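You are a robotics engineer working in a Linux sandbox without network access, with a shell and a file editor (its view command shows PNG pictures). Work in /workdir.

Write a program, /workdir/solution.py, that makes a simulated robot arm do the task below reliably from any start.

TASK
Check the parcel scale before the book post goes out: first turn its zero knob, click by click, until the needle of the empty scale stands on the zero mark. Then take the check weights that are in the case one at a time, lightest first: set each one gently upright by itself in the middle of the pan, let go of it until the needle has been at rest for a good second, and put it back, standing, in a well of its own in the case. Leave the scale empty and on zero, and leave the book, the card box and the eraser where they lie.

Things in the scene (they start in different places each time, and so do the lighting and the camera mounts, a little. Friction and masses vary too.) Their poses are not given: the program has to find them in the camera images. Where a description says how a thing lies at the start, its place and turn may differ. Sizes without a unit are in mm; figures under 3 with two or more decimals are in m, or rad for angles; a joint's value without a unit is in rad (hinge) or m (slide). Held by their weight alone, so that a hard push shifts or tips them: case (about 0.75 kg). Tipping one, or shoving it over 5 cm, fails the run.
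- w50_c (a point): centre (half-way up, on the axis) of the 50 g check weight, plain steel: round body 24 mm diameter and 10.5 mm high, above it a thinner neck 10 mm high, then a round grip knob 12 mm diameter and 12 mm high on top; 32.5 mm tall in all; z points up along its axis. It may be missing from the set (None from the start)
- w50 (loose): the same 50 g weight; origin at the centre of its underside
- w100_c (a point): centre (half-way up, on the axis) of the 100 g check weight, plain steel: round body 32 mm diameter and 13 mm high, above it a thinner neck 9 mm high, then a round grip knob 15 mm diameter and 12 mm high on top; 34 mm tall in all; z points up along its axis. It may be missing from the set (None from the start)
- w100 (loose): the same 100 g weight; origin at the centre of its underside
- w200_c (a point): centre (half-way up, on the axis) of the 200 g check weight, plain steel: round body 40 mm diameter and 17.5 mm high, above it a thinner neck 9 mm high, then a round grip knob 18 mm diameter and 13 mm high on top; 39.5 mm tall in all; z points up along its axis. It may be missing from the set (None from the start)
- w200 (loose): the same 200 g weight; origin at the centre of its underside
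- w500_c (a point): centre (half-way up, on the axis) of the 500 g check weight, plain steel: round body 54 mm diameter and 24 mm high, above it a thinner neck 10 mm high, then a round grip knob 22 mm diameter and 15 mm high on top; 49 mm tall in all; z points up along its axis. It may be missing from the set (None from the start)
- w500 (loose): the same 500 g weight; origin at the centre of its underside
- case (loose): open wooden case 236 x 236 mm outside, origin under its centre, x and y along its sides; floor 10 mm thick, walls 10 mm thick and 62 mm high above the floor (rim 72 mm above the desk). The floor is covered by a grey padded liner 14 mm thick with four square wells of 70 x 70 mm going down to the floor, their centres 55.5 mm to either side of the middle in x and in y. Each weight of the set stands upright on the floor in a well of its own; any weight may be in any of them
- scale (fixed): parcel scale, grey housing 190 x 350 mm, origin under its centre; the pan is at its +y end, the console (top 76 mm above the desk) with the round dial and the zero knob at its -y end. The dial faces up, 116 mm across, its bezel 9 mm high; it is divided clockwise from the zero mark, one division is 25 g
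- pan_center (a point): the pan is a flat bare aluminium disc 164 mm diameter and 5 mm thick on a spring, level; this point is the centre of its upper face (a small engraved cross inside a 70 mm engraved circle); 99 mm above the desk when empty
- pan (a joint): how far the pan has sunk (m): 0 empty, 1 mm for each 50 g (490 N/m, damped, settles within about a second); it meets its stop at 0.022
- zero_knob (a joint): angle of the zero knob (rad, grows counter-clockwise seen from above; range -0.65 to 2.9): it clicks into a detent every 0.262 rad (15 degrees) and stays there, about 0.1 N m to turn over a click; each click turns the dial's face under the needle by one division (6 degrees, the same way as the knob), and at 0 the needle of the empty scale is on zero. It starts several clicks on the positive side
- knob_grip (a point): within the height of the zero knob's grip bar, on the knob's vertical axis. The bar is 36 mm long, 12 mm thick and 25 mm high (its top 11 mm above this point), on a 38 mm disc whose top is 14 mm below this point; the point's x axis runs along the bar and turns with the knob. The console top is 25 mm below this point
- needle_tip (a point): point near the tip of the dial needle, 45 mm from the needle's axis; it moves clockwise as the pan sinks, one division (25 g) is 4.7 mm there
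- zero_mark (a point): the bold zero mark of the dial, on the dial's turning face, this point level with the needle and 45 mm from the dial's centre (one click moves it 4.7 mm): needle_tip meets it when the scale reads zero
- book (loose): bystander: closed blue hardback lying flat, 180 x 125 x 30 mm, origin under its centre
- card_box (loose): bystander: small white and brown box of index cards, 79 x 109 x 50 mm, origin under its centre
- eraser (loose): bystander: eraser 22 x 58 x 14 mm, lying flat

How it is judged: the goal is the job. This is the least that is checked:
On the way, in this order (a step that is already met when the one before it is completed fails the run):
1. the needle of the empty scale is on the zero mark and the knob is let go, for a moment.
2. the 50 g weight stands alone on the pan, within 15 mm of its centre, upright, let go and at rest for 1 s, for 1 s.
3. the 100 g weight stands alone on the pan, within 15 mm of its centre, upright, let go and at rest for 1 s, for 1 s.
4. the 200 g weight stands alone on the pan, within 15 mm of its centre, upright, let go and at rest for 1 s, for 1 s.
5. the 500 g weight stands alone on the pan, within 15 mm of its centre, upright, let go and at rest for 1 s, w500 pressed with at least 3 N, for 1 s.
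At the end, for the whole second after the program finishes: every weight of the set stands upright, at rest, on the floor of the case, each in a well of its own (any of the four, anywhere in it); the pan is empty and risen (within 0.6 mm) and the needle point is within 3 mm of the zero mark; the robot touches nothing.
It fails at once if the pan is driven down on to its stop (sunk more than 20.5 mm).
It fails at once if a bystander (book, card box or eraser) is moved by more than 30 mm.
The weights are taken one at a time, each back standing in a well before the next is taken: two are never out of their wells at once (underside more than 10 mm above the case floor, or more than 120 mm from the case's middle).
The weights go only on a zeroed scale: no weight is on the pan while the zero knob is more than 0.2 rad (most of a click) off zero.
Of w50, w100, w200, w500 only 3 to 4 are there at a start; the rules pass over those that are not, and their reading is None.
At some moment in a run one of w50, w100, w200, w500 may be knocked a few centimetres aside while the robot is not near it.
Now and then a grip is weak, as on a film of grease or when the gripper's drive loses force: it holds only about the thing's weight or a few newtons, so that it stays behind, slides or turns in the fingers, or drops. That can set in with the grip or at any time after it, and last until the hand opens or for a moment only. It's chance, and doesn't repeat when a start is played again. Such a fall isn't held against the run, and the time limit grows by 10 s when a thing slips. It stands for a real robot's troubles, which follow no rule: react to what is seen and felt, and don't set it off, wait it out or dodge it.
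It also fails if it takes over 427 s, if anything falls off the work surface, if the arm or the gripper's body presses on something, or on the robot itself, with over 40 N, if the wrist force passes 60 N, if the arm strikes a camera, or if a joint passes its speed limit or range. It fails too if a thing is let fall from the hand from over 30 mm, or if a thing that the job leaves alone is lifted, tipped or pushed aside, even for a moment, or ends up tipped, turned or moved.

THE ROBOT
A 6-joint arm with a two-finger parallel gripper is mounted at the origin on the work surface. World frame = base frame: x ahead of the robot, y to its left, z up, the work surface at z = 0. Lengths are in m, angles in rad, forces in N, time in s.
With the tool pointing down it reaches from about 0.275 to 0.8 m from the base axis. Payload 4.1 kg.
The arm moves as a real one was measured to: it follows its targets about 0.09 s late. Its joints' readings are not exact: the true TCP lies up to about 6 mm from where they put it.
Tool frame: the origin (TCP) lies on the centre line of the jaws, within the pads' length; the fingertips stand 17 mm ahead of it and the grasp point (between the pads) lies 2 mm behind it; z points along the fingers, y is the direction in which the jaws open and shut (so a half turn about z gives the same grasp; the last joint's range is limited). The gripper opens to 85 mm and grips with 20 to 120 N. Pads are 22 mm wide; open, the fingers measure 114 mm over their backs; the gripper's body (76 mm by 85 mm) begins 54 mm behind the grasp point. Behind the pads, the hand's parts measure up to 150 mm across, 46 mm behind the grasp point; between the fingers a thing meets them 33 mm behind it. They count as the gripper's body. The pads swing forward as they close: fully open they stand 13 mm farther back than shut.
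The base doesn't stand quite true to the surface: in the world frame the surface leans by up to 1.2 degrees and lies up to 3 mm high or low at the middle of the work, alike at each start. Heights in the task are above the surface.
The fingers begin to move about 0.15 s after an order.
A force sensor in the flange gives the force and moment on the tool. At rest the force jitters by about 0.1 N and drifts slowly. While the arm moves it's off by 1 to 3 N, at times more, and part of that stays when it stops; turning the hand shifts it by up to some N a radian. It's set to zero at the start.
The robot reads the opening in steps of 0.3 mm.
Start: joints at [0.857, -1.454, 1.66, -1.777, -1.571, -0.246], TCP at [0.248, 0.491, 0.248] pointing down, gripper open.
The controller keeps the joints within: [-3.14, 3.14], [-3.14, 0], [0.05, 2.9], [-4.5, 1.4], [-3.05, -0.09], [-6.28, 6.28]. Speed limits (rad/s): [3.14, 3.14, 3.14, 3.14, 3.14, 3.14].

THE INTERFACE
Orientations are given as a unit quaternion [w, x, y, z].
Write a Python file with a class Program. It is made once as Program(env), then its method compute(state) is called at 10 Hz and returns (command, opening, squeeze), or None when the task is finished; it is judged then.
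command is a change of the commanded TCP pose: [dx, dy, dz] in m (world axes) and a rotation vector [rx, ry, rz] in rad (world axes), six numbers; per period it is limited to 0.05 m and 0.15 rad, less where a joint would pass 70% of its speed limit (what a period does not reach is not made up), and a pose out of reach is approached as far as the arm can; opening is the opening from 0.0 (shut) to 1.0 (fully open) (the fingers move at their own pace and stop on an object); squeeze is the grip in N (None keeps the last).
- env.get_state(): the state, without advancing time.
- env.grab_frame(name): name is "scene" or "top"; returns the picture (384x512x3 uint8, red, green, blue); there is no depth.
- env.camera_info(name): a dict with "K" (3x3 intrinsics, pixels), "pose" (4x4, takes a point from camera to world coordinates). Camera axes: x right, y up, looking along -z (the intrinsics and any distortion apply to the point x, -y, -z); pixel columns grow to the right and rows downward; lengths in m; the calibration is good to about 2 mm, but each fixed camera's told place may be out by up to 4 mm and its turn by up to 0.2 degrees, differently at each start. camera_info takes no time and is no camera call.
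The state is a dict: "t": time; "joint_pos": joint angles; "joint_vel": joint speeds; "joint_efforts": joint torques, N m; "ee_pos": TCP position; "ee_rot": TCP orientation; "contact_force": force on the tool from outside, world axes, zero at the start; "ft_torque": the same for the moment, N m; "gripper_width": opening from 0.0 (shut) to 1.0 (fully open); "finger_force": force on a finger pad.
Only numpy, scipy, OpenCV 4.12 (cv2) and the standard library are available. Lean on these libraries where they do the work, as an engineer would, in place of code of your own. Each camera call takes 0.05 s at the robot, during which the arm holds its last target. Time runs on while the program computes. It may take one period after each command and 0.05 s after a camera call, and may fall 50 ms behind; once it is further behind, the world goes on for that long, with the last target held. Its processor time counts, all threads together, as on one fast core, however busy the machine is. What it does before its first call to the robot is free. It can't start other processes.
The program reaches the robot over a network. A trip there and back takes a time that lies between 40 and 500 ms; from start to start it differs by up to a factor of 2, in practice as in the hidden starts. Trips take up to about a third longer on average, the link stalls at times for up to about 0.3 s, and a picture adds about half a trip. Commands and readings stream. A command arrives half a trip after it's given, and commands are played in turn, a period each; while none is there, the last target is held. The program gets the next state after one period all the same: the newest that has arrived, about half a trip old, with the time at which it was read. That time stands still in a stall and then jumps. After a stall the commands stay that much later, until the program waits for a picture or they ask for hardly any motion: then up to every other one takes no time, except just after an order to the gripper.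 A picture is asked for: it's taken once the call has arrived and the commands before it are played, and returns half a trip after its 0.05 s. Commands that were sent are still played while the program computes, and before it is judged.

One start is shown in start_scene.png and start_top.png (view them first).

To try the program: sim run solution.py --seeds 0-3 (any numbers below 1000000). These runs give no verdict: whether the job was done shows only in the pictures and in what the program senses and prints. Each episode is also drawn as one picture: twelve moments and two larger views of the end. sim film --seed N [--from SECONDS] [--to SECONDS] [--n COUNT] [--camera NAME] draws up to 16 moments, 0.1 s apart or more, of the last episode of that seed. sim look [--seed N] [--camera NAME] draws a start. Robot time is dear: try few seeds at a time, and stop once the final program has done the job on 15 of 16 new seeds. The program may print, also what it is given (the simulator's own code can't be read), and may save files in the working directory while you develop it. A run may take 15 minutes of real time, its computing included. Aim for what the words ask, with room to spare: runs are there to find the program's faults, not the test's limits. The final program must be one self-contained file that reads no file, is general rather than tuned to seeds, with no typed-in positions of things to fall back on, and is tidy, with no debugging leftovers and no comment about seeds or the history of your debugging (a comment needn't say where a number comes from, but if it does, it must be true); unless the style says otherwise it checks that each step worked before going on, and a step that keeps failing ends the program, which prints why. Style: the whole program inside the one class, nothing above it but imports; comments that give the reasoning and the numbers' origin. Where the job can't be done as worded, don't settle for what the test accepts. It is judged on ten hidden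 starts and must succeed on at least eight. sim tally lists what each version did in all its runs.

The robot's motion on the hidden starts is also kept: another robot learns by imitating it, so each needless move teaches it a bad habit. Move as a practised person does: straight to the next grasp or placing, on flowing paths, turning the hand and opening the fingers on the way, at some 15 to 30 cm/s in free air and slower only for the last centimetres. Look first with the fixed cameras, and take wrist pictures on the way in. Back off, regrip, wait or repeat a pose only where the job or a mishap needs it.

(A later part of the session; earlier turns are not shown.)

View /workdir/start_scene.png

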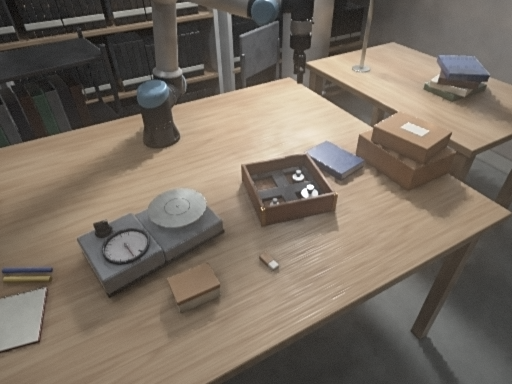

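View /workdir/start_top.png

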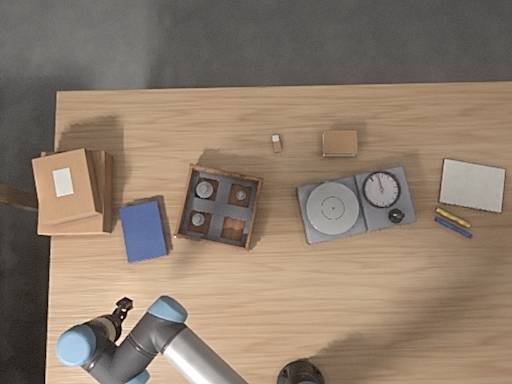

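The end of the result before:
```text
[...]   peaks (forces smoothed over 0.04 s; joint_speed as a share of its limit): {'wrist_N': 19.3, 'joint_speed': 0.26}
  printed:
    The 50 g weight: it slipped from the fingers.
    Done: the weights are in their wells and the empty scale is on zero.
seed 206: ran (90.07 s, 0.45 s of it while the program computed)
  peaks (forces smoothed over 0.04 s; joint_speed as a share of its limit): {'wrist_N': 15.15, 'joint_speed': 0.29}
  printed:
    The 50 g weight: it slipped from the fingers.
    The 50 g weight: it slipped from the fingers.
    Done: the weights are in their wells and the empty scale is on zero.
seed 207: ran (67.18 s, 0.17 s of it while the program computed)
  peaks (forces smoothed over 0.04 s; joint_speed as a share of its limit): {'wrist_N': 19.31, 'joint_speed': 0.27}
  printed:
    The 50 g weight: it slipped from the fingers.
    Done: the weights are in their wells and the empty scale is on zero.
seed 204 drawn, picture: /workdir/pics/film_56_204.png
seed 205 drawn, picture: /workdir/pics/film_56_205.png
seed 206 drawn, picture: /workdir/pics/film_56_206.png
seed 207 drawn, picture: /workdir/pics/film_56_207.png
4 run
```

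```bash
cd /workdir && md5sum solution.py && wc solution.py && sim run solution.py --seeds 208-211 2>&1 | tail -60
```

```text
f54a397b5ddc1e73cf581551c10102d1  solution.py
  912  6335 51765 solution.py
seed 208: ran (83.84 s, 0.45 s of it while the program computed)
  peaks (forces smoothed over 0.04 s; joint_speed as a share of its limit): {'wrist_N': 14.45, 'joint_speed': 0.28}
  printed:
    The 50 g weight reads 54 g.
    The 100 g weight reads 108 g.
    The 100 g weight: it slipped from the fingers.
    The 200 g weight reads 217 g.
    The 500 g weight reads 523 g.
    The 500 g weight: it slipped from the fingers.
    Done: the weights are in their wells and the empty scale is on zero.
seed 209: ran (59.52 s, 0.16 s of it while the program computed)
  peaks (forces smoothed over 0.04 s; joint_speed as a share of its limit): {'wrist_N': 8.75, 'joint_speed': 0.32}
  printed:
    The 50 g weight reads 54 g.
    The 100 g weight reads 104 g.
    The 200 g weight reads 215 g.
    Done: the weights are in their wells and the empty scale is on zero.
seed 210: ran (75.88 s, 0.35 s of it while the program computed)
  peaks (forces smoothed over 0.04 s; joint_speed as a share of its limit): {'wrist_N': 17.96, 'joint_speed': 0.33}
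  printed:
    The 50 g weight reads 56 g.
    The 100 g weight reads 110 g.
    The 200 g weight reads 215 g.
    The 500 g weight reads 517 g.
    Done: the weights are in their wells and the empty scale is on zero.
seed 211: ran (56.08 s, 0.19 s of it while the program computed)
  peaks (forces smoothed over 0.04 s; joint_speed as a share of its limit): {'wrist_N': 10.95, 'joint_speed': 0.37}
  printed:
    The 50 g weight reads 56 g.
    The 100 g weight reads 112 g.
    The 200 g weight reads 223 g.
    Done: the weights are in their wells and the empty scale is on zero.
seed 208 drawn, picture: /workdir/pics/film_60_208.png
seed 209 drawn, picture: /workdir/pics/film_60_209.png
seed 210 drawn, picture: /workdir/pics/film_60_210.png
seed 211 drawn, picture: /workdir/pics/film_60_211.png
4 run
```

```bash
cd /workdir && sim run solution.py --seeds 212-215 2>&1 | tail -60
```

```text
seed 212: ran (57.28 s, 0.21 s of it while the program computed)
  peaks (forces smoothed over 0.04 s; joint_speed as a share of its limit): {'wrist_N': 12.7, 'joint_speed': 0.26}
  printed:
    The 50 g weight reads 54 g.
    The 100 g weight reads 108 g.
    The 500 g weight reads 521 g.
    Done: the weights are in their wells and the empty scale is on zero.
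seed 213: ran (58.93 s, 0.28 s of it while the program computed)
  peaks (forces smoothed over 0.04 s; joint_speed as a share of its limit): {'wrist_N': 13.61, 'joint_speed': 0.3}
  printed:
    The 50 g weight reads 54 g.
    The 200 g weight reads 219 g.
    The 500 g weight reads 527 g.
    Done: the weights are in their wells and the empty scale is on zero.
seed 214: ran (61.78 s, 0.27 s of it while the program computed)
  peaks (forces smoothed over 0.04 s; joint_speed as a share of its limit): {'wrist_N': 17.57, 'joint_speed': 0.27}
  printed:
    The 100 g weight reads 110 g.
    The 200 g weight reads 223 g.
    The 500 g weight: it slipped from the fingers.
    The 500 g weight reads 529 g.
    Done: the weights are in their wells and the empty scale is on zero.
seed 215: ran (60.78 s, 0.17 s of it while the program computed)
  peaks (forces smoothed over 0.04 s; joint_speed as a share of its limit): {'wrist_N': 9.38, 'joint_speed': 0.28}
  printed:
    The 50 g weight reads 54 g.
    The 200 g weight reads 217 g.
    The 500 g weight reads 521 g.
    Done: the weights are in their wells and the empty scale is on zero.
seed 212 drawn, picture: /workdir/pics/film_64_212.png
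seed 213 drawn, picture: /workdir/pics/film_64_213.png
seed 214 drawn, picture: /workdir/pics/film_64_214.png
seed 215 drawn, picture: /workdir/pics/film_64_215.png
4 run
```

```bash
cd /workdir && python3 -c "
import cv2,glob,numpy as np
fs=[glob.glob(f'pics/film_*_{s}.png')[-1] for s in range(200,216)]
for k in range(4):
    rows=[]
    for f in fs[4*k:4*k+4]:
        im=cv2.imread(f); c=im[675:].copy()
        cv2.putText(c,f[-7:-4],(10,440),0,1,(0,0,255),2); rows.append(c)
    cv2.imwrite(f'/tmp/end{k}.png',np.vstack(rows)); print(im.shape)
"; sim tally | tail -20
```

View /tmp/end0.png

```text
(1125, 1200, 3)
(1125, 1200, 3)
(1125, 1200, 3)
(1125, 1200, 3)
version 1, probe.py: 2 runs, on seeds 0-1; peak wrist force 0 N, highest fall 0 mm, largest shift of a thing to be left alone 0 mm
version 2, probe.py: 24 runs, on seeds 2-25; peak wrist force 0 N, highest fall 0 mm, largest shift of a thing to be left alone 0 mm
version 3, e1.py: 1 runs, on seeds 0; peak wrist force 38 N, highest fall 0 mm, largest shift of a thing to be left alone 0 mm
version 4, dev.py: 3 runs, on seeds 0-2; peak wrist force 46 N, highest fall 4 mm, largest shift of a thing to be left alone 0 mm
version 5, e2.py: 1 runs, on seeds 3; peak wrist force 6 N, highest fall 80 mm, largest shift of a thing to be left alone 0 mm
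version 6, e3.py: 4 runs, on seeds 0-3; peak wrist force 6 N, highest fall 96 mm, largest shift of a thing to be left alone 0 mm
version 7, e4.py: 1 runs, on seeds 3; peak wrist force 5 N, highest fall 0 mm, largest shift of a thing to be left alone 0 mm
version 8, dev.py: 4 runs, on seeds 4-7; peak wrist force 28 N, highest fall 0 mm, largest shift of a thing to be left alone 0 mm
version 9, dev.py: 2 runs, on seeds 0,3; peak wrist force 60 N, highest fall 85 mm, largest shift of a thing to be left alone 0 mm
version 10, dev.py: 2 runs, on seeds 2-3; peak wrist force 24 N, highest fall 16 mm, largest shift of a thing to be left alone 0 mm
version 11, dev.py: 4 runs, on seeds 100-103; peak wrist force 32 N, highest fall 14 mm, largest shift of a thing to be left alone 0 mm
version 12, solution.py as it stands: 16 runs, on seeds 200-215; peak wrist force 24 N, highest fall 0 mm, largest shift of a thing to be left alone 0 mm
```

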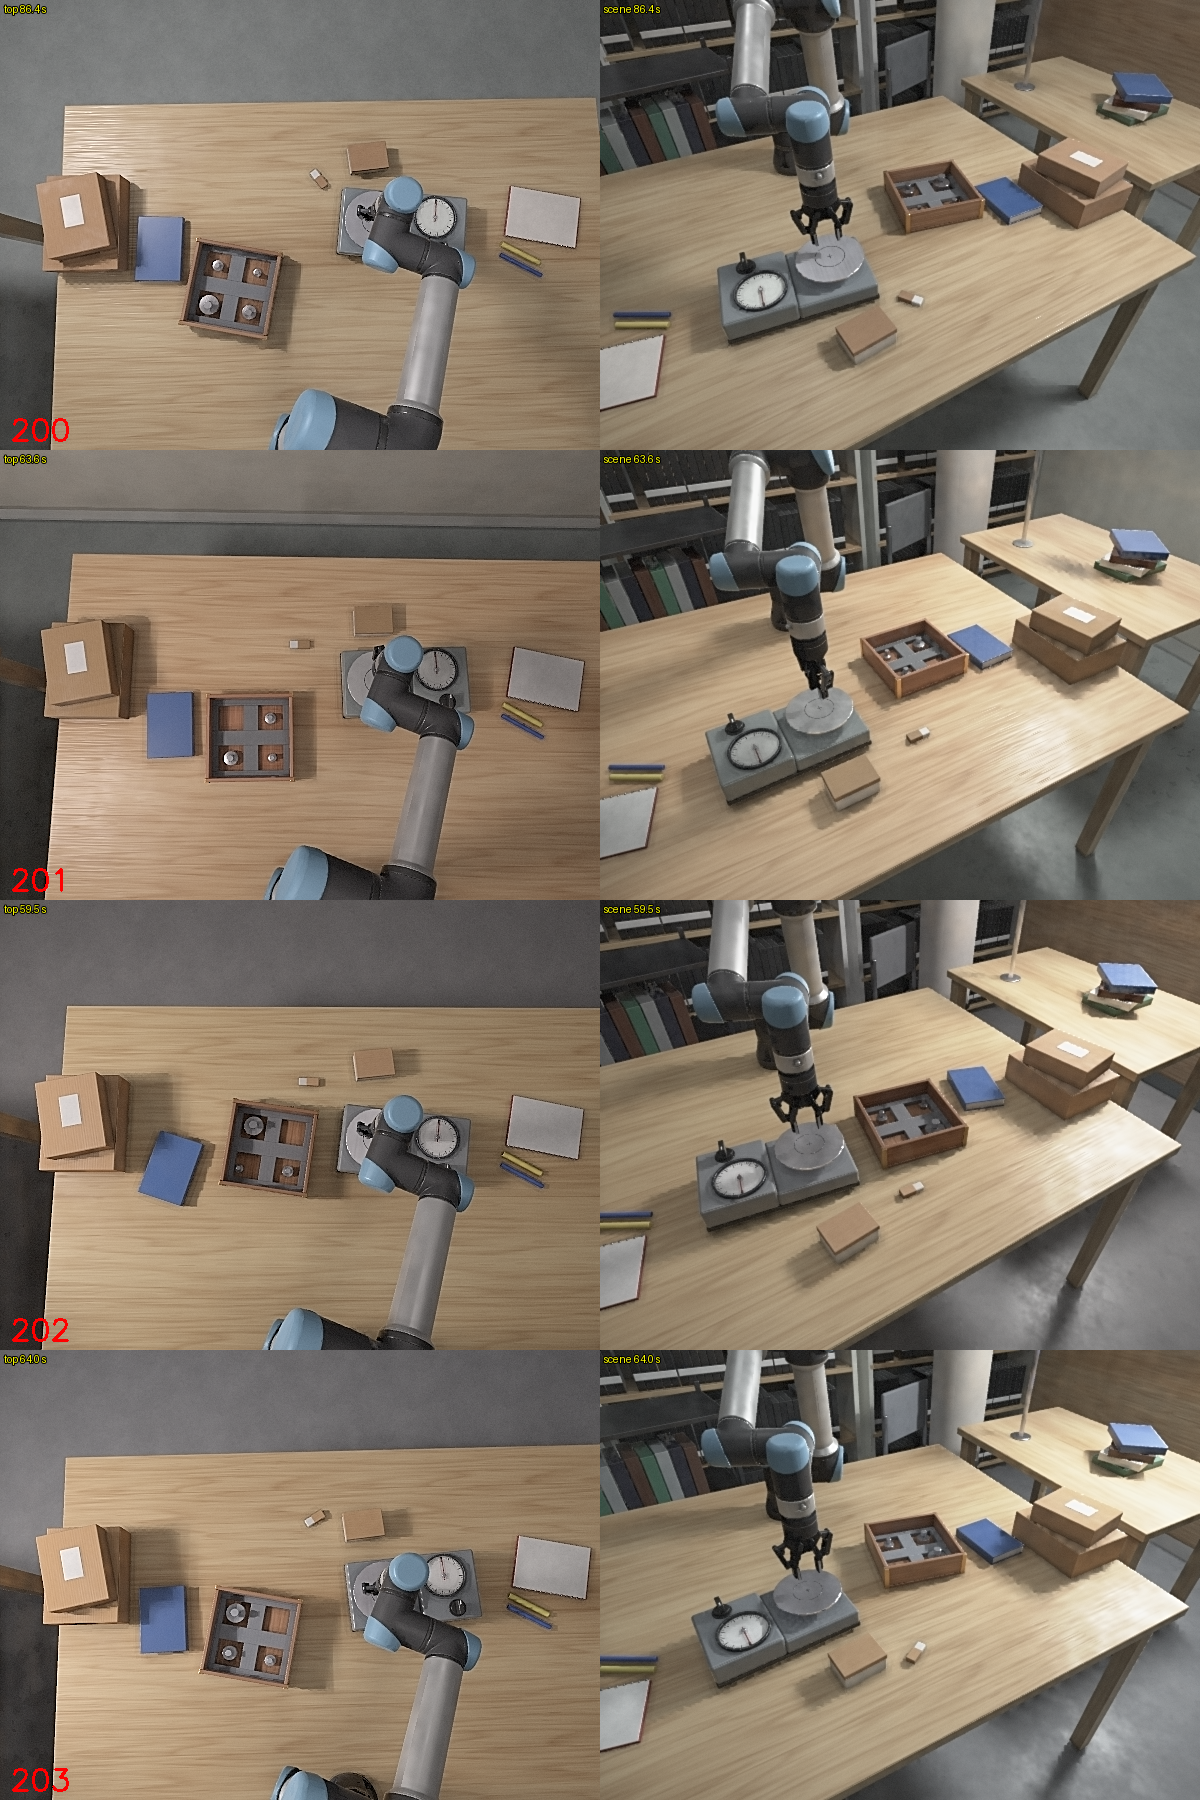

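```bash
cd /workdir && python3 -c "
import cv2,glob,numpy as np
fs=[glob.glob(f'pics/film_*_{s}.png')[-1] for s in range(200,216)]
for k in range(2):
    t=[]
    for f in fs[8*k:8*k+8]:
        im=cv2.imread(f); c=cv2.resize(im[675+150:675+370,160:510],None,fx=2.3,fy=2.3,interpolation=cv2.INTER_CUBIC)
        cv2.putText(c,f[-7:-4],(10,30),0,1,(0,0,255),2); t.append(c)
    cv2.imwrite(f'/tmp/z{k}.png',np.vstack([np.hstack(t[i:i+2]) for i in range(0,8,2)]))
"
```

View /tmp/z0.png

View /tmp/z1.png

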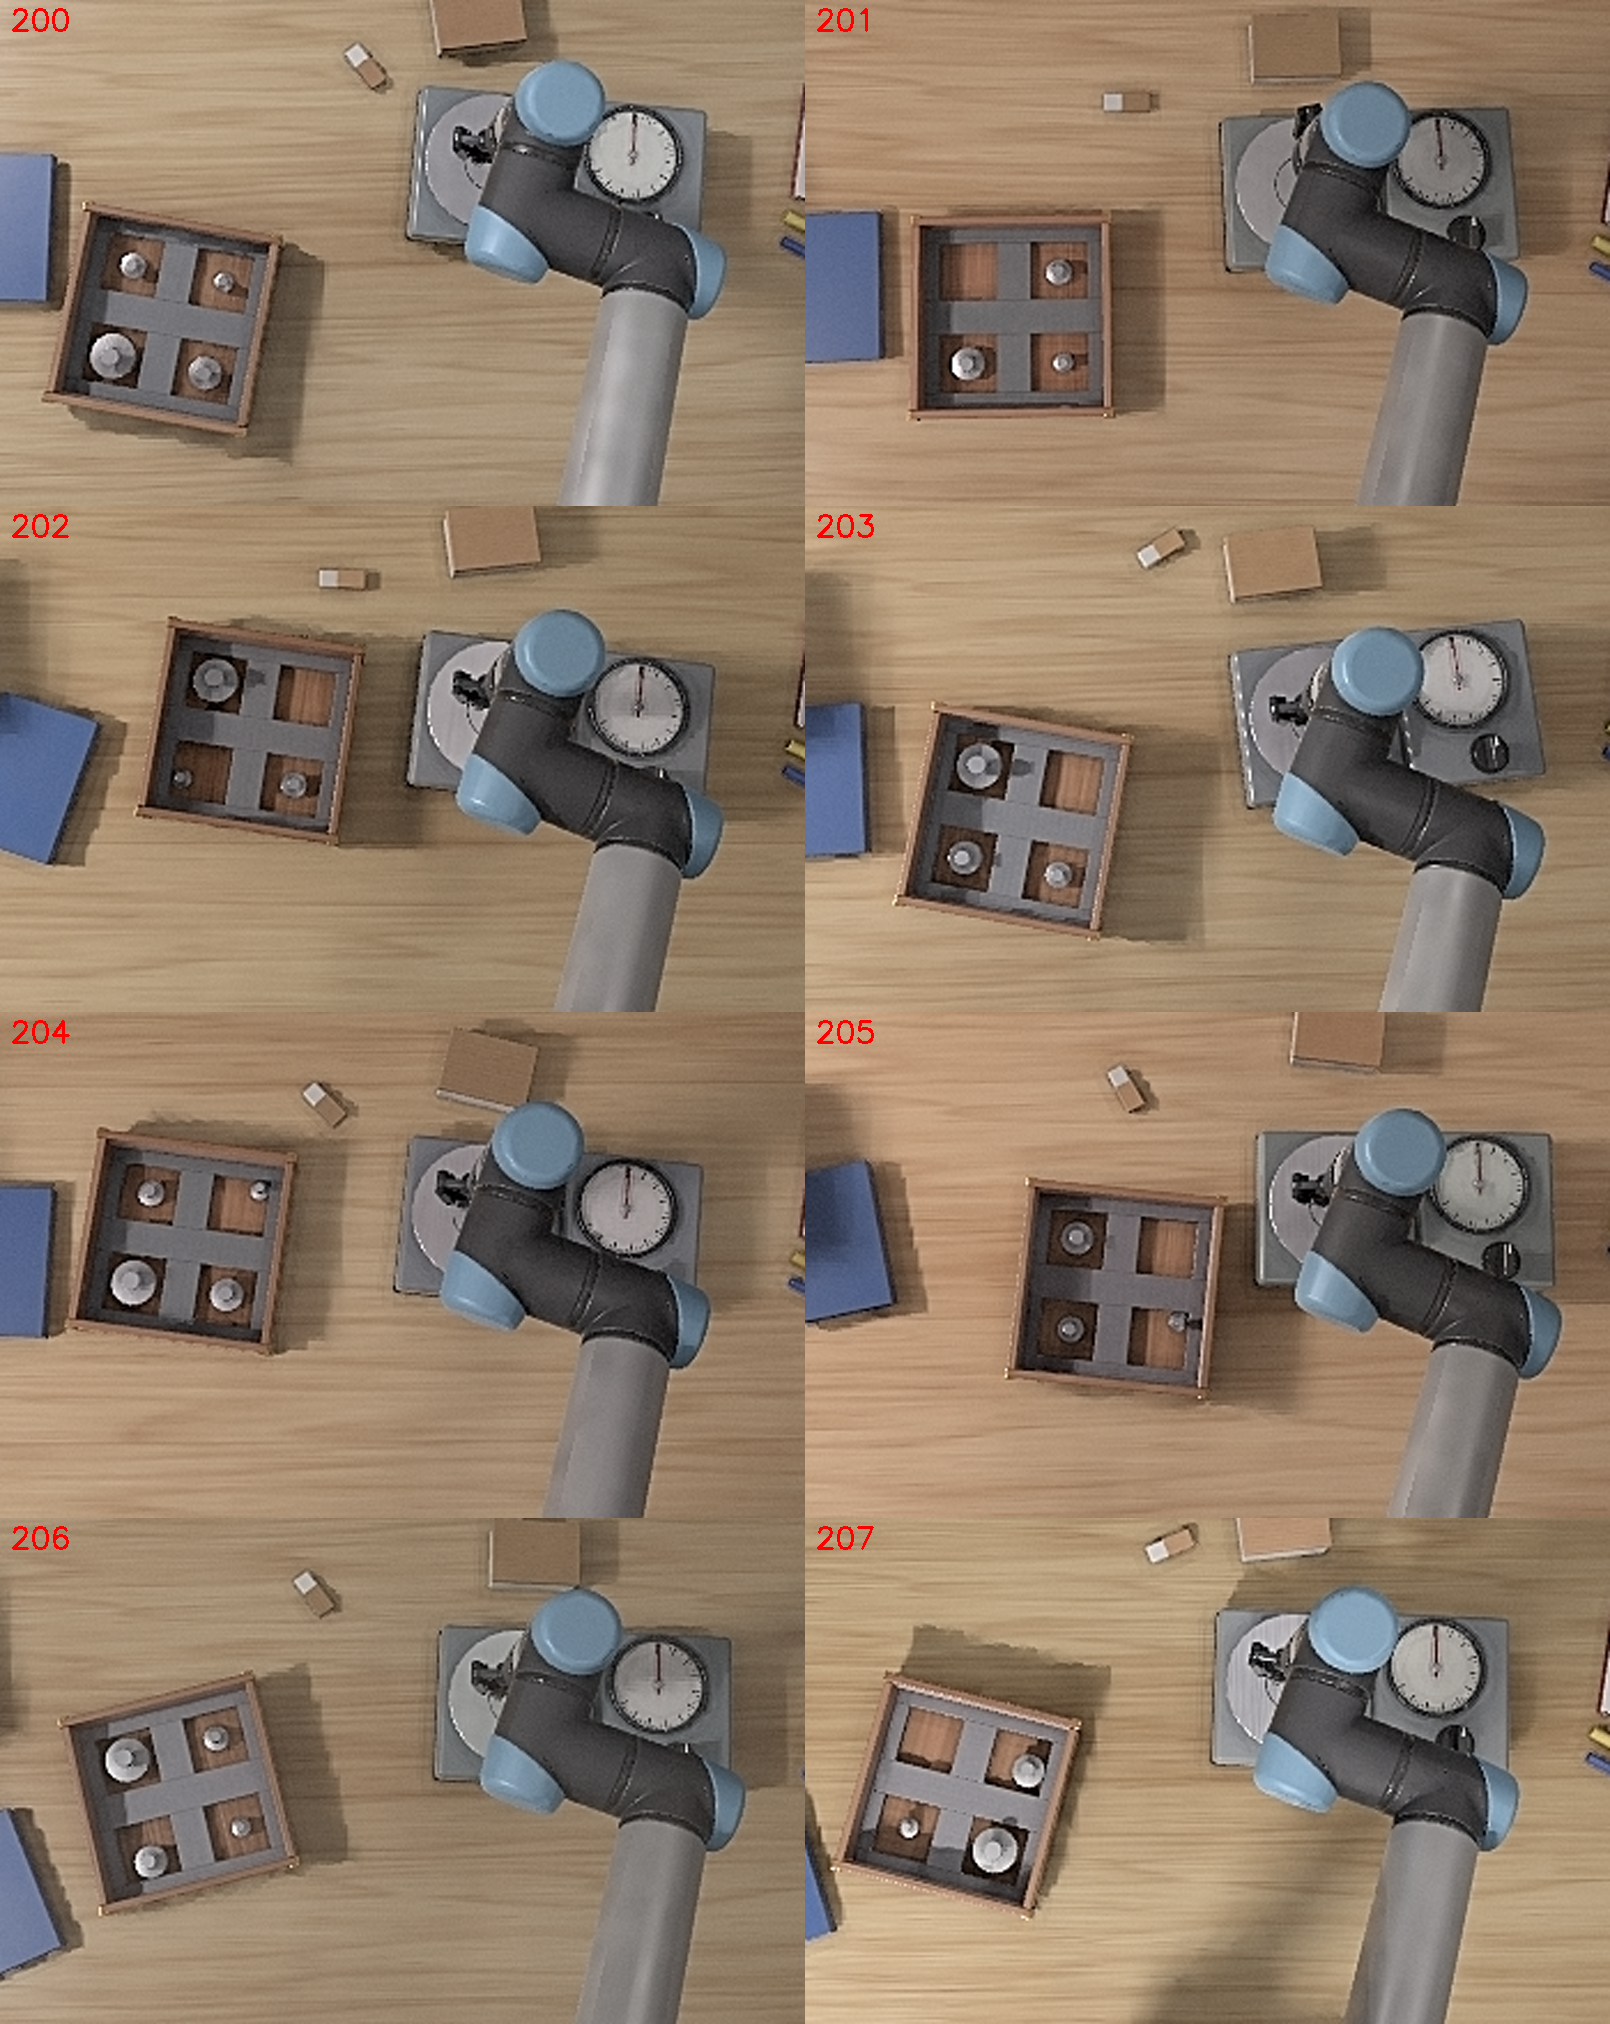

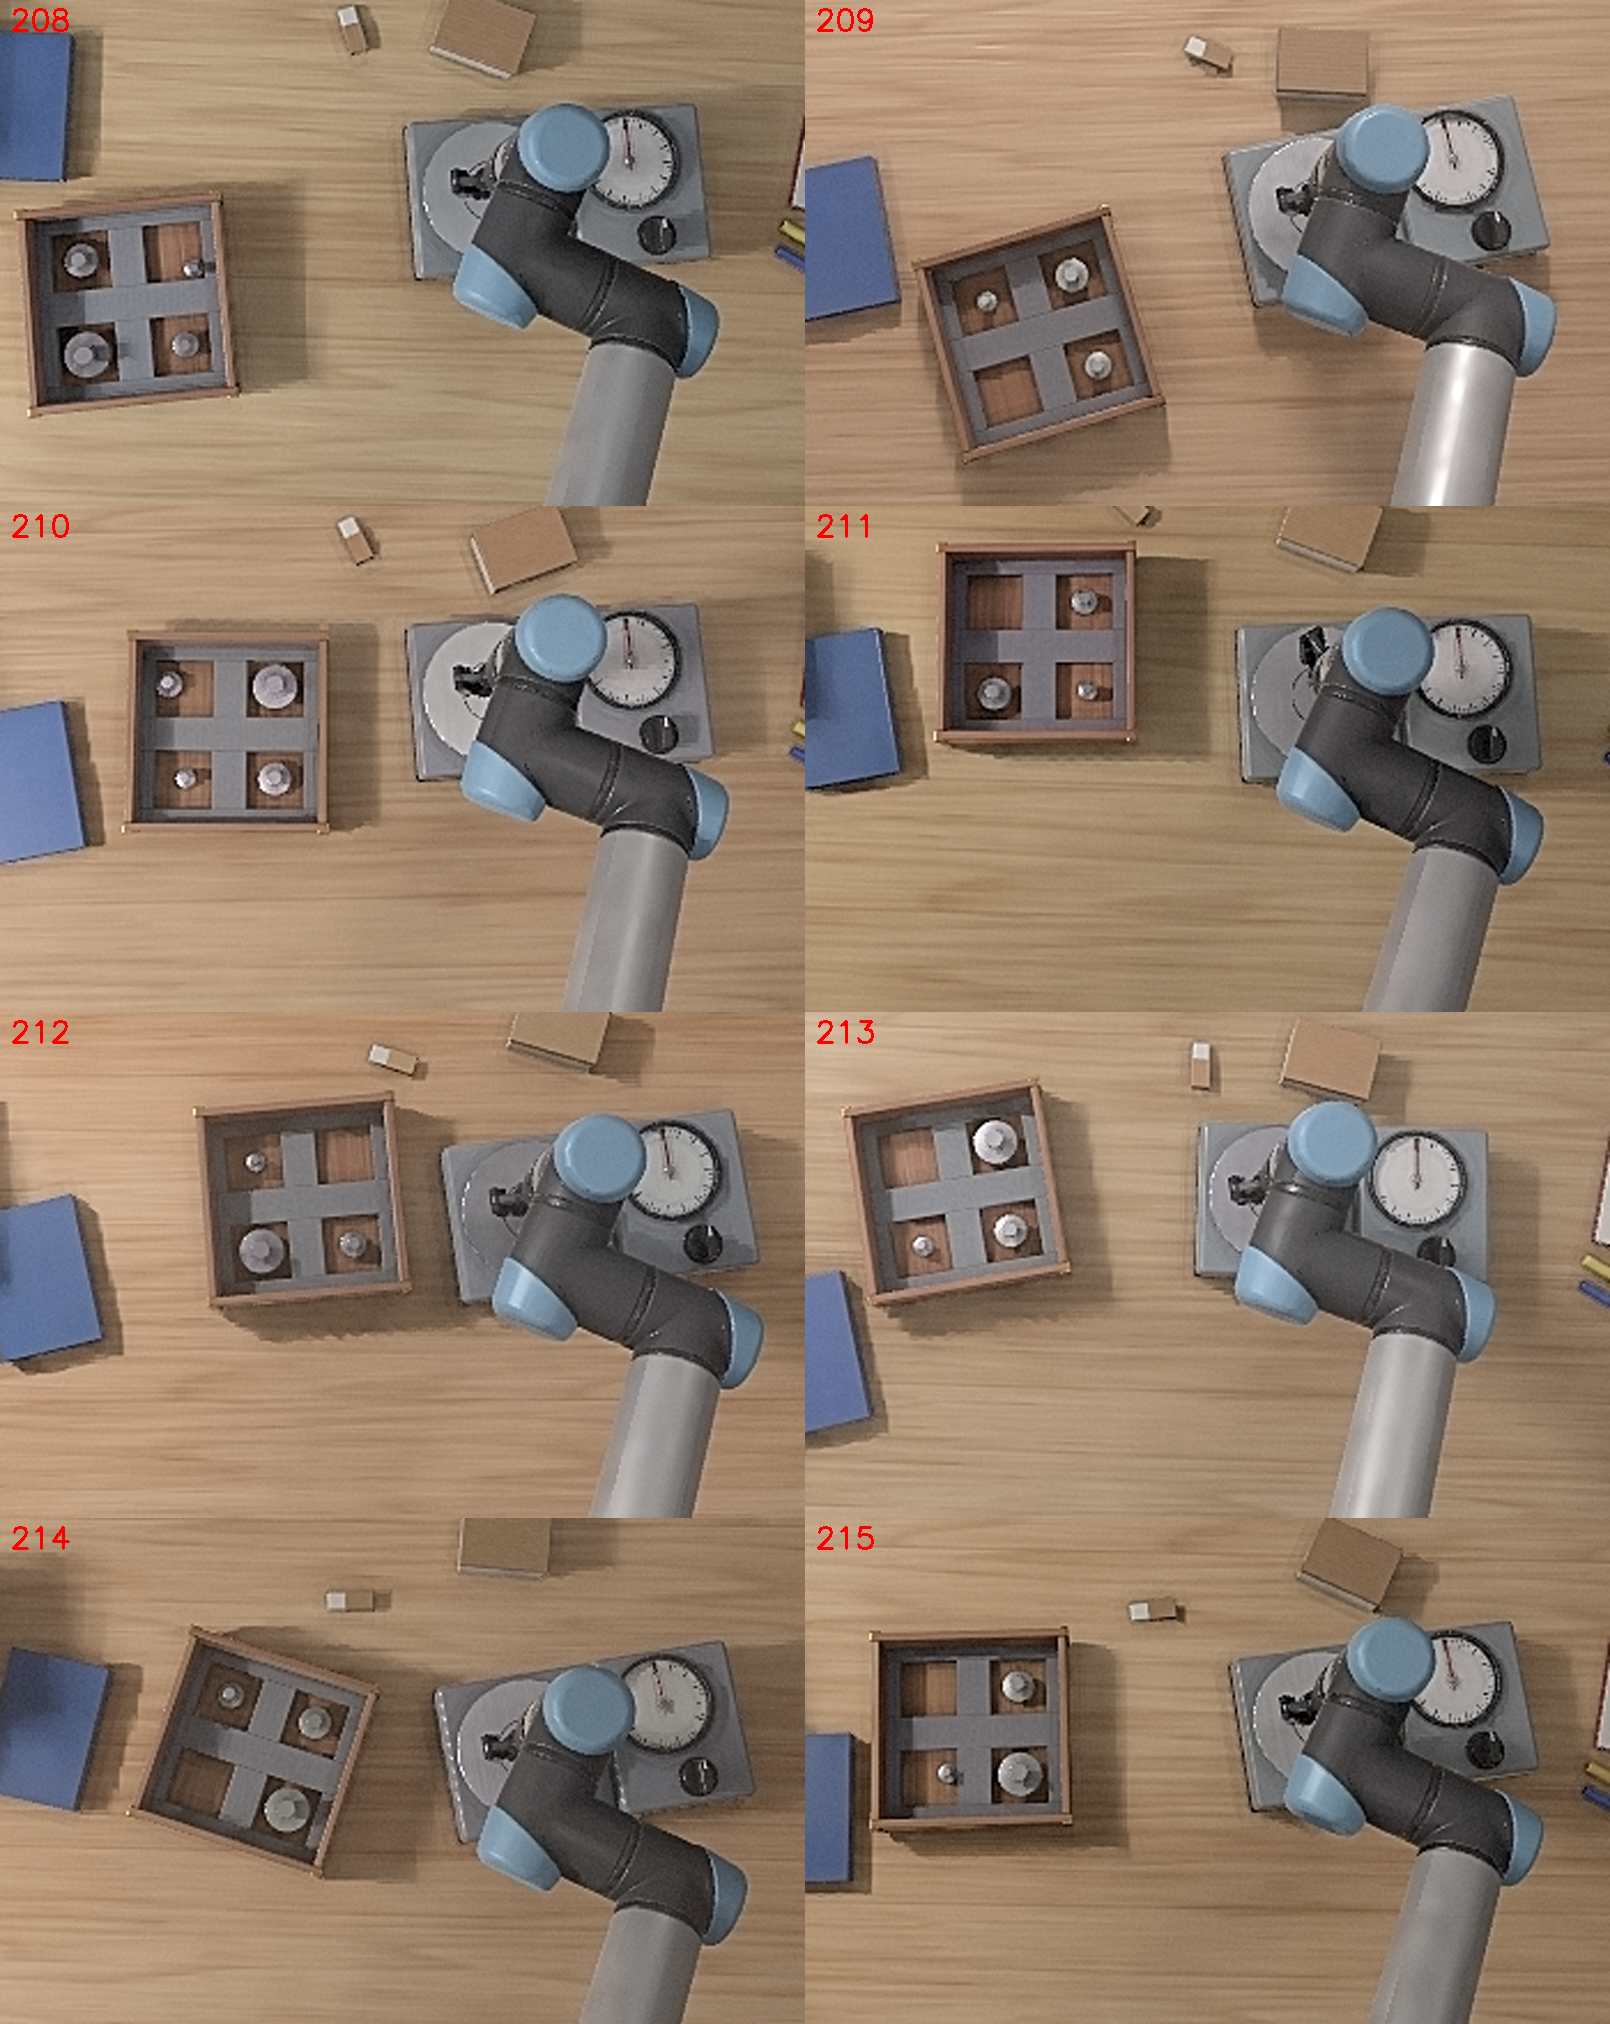

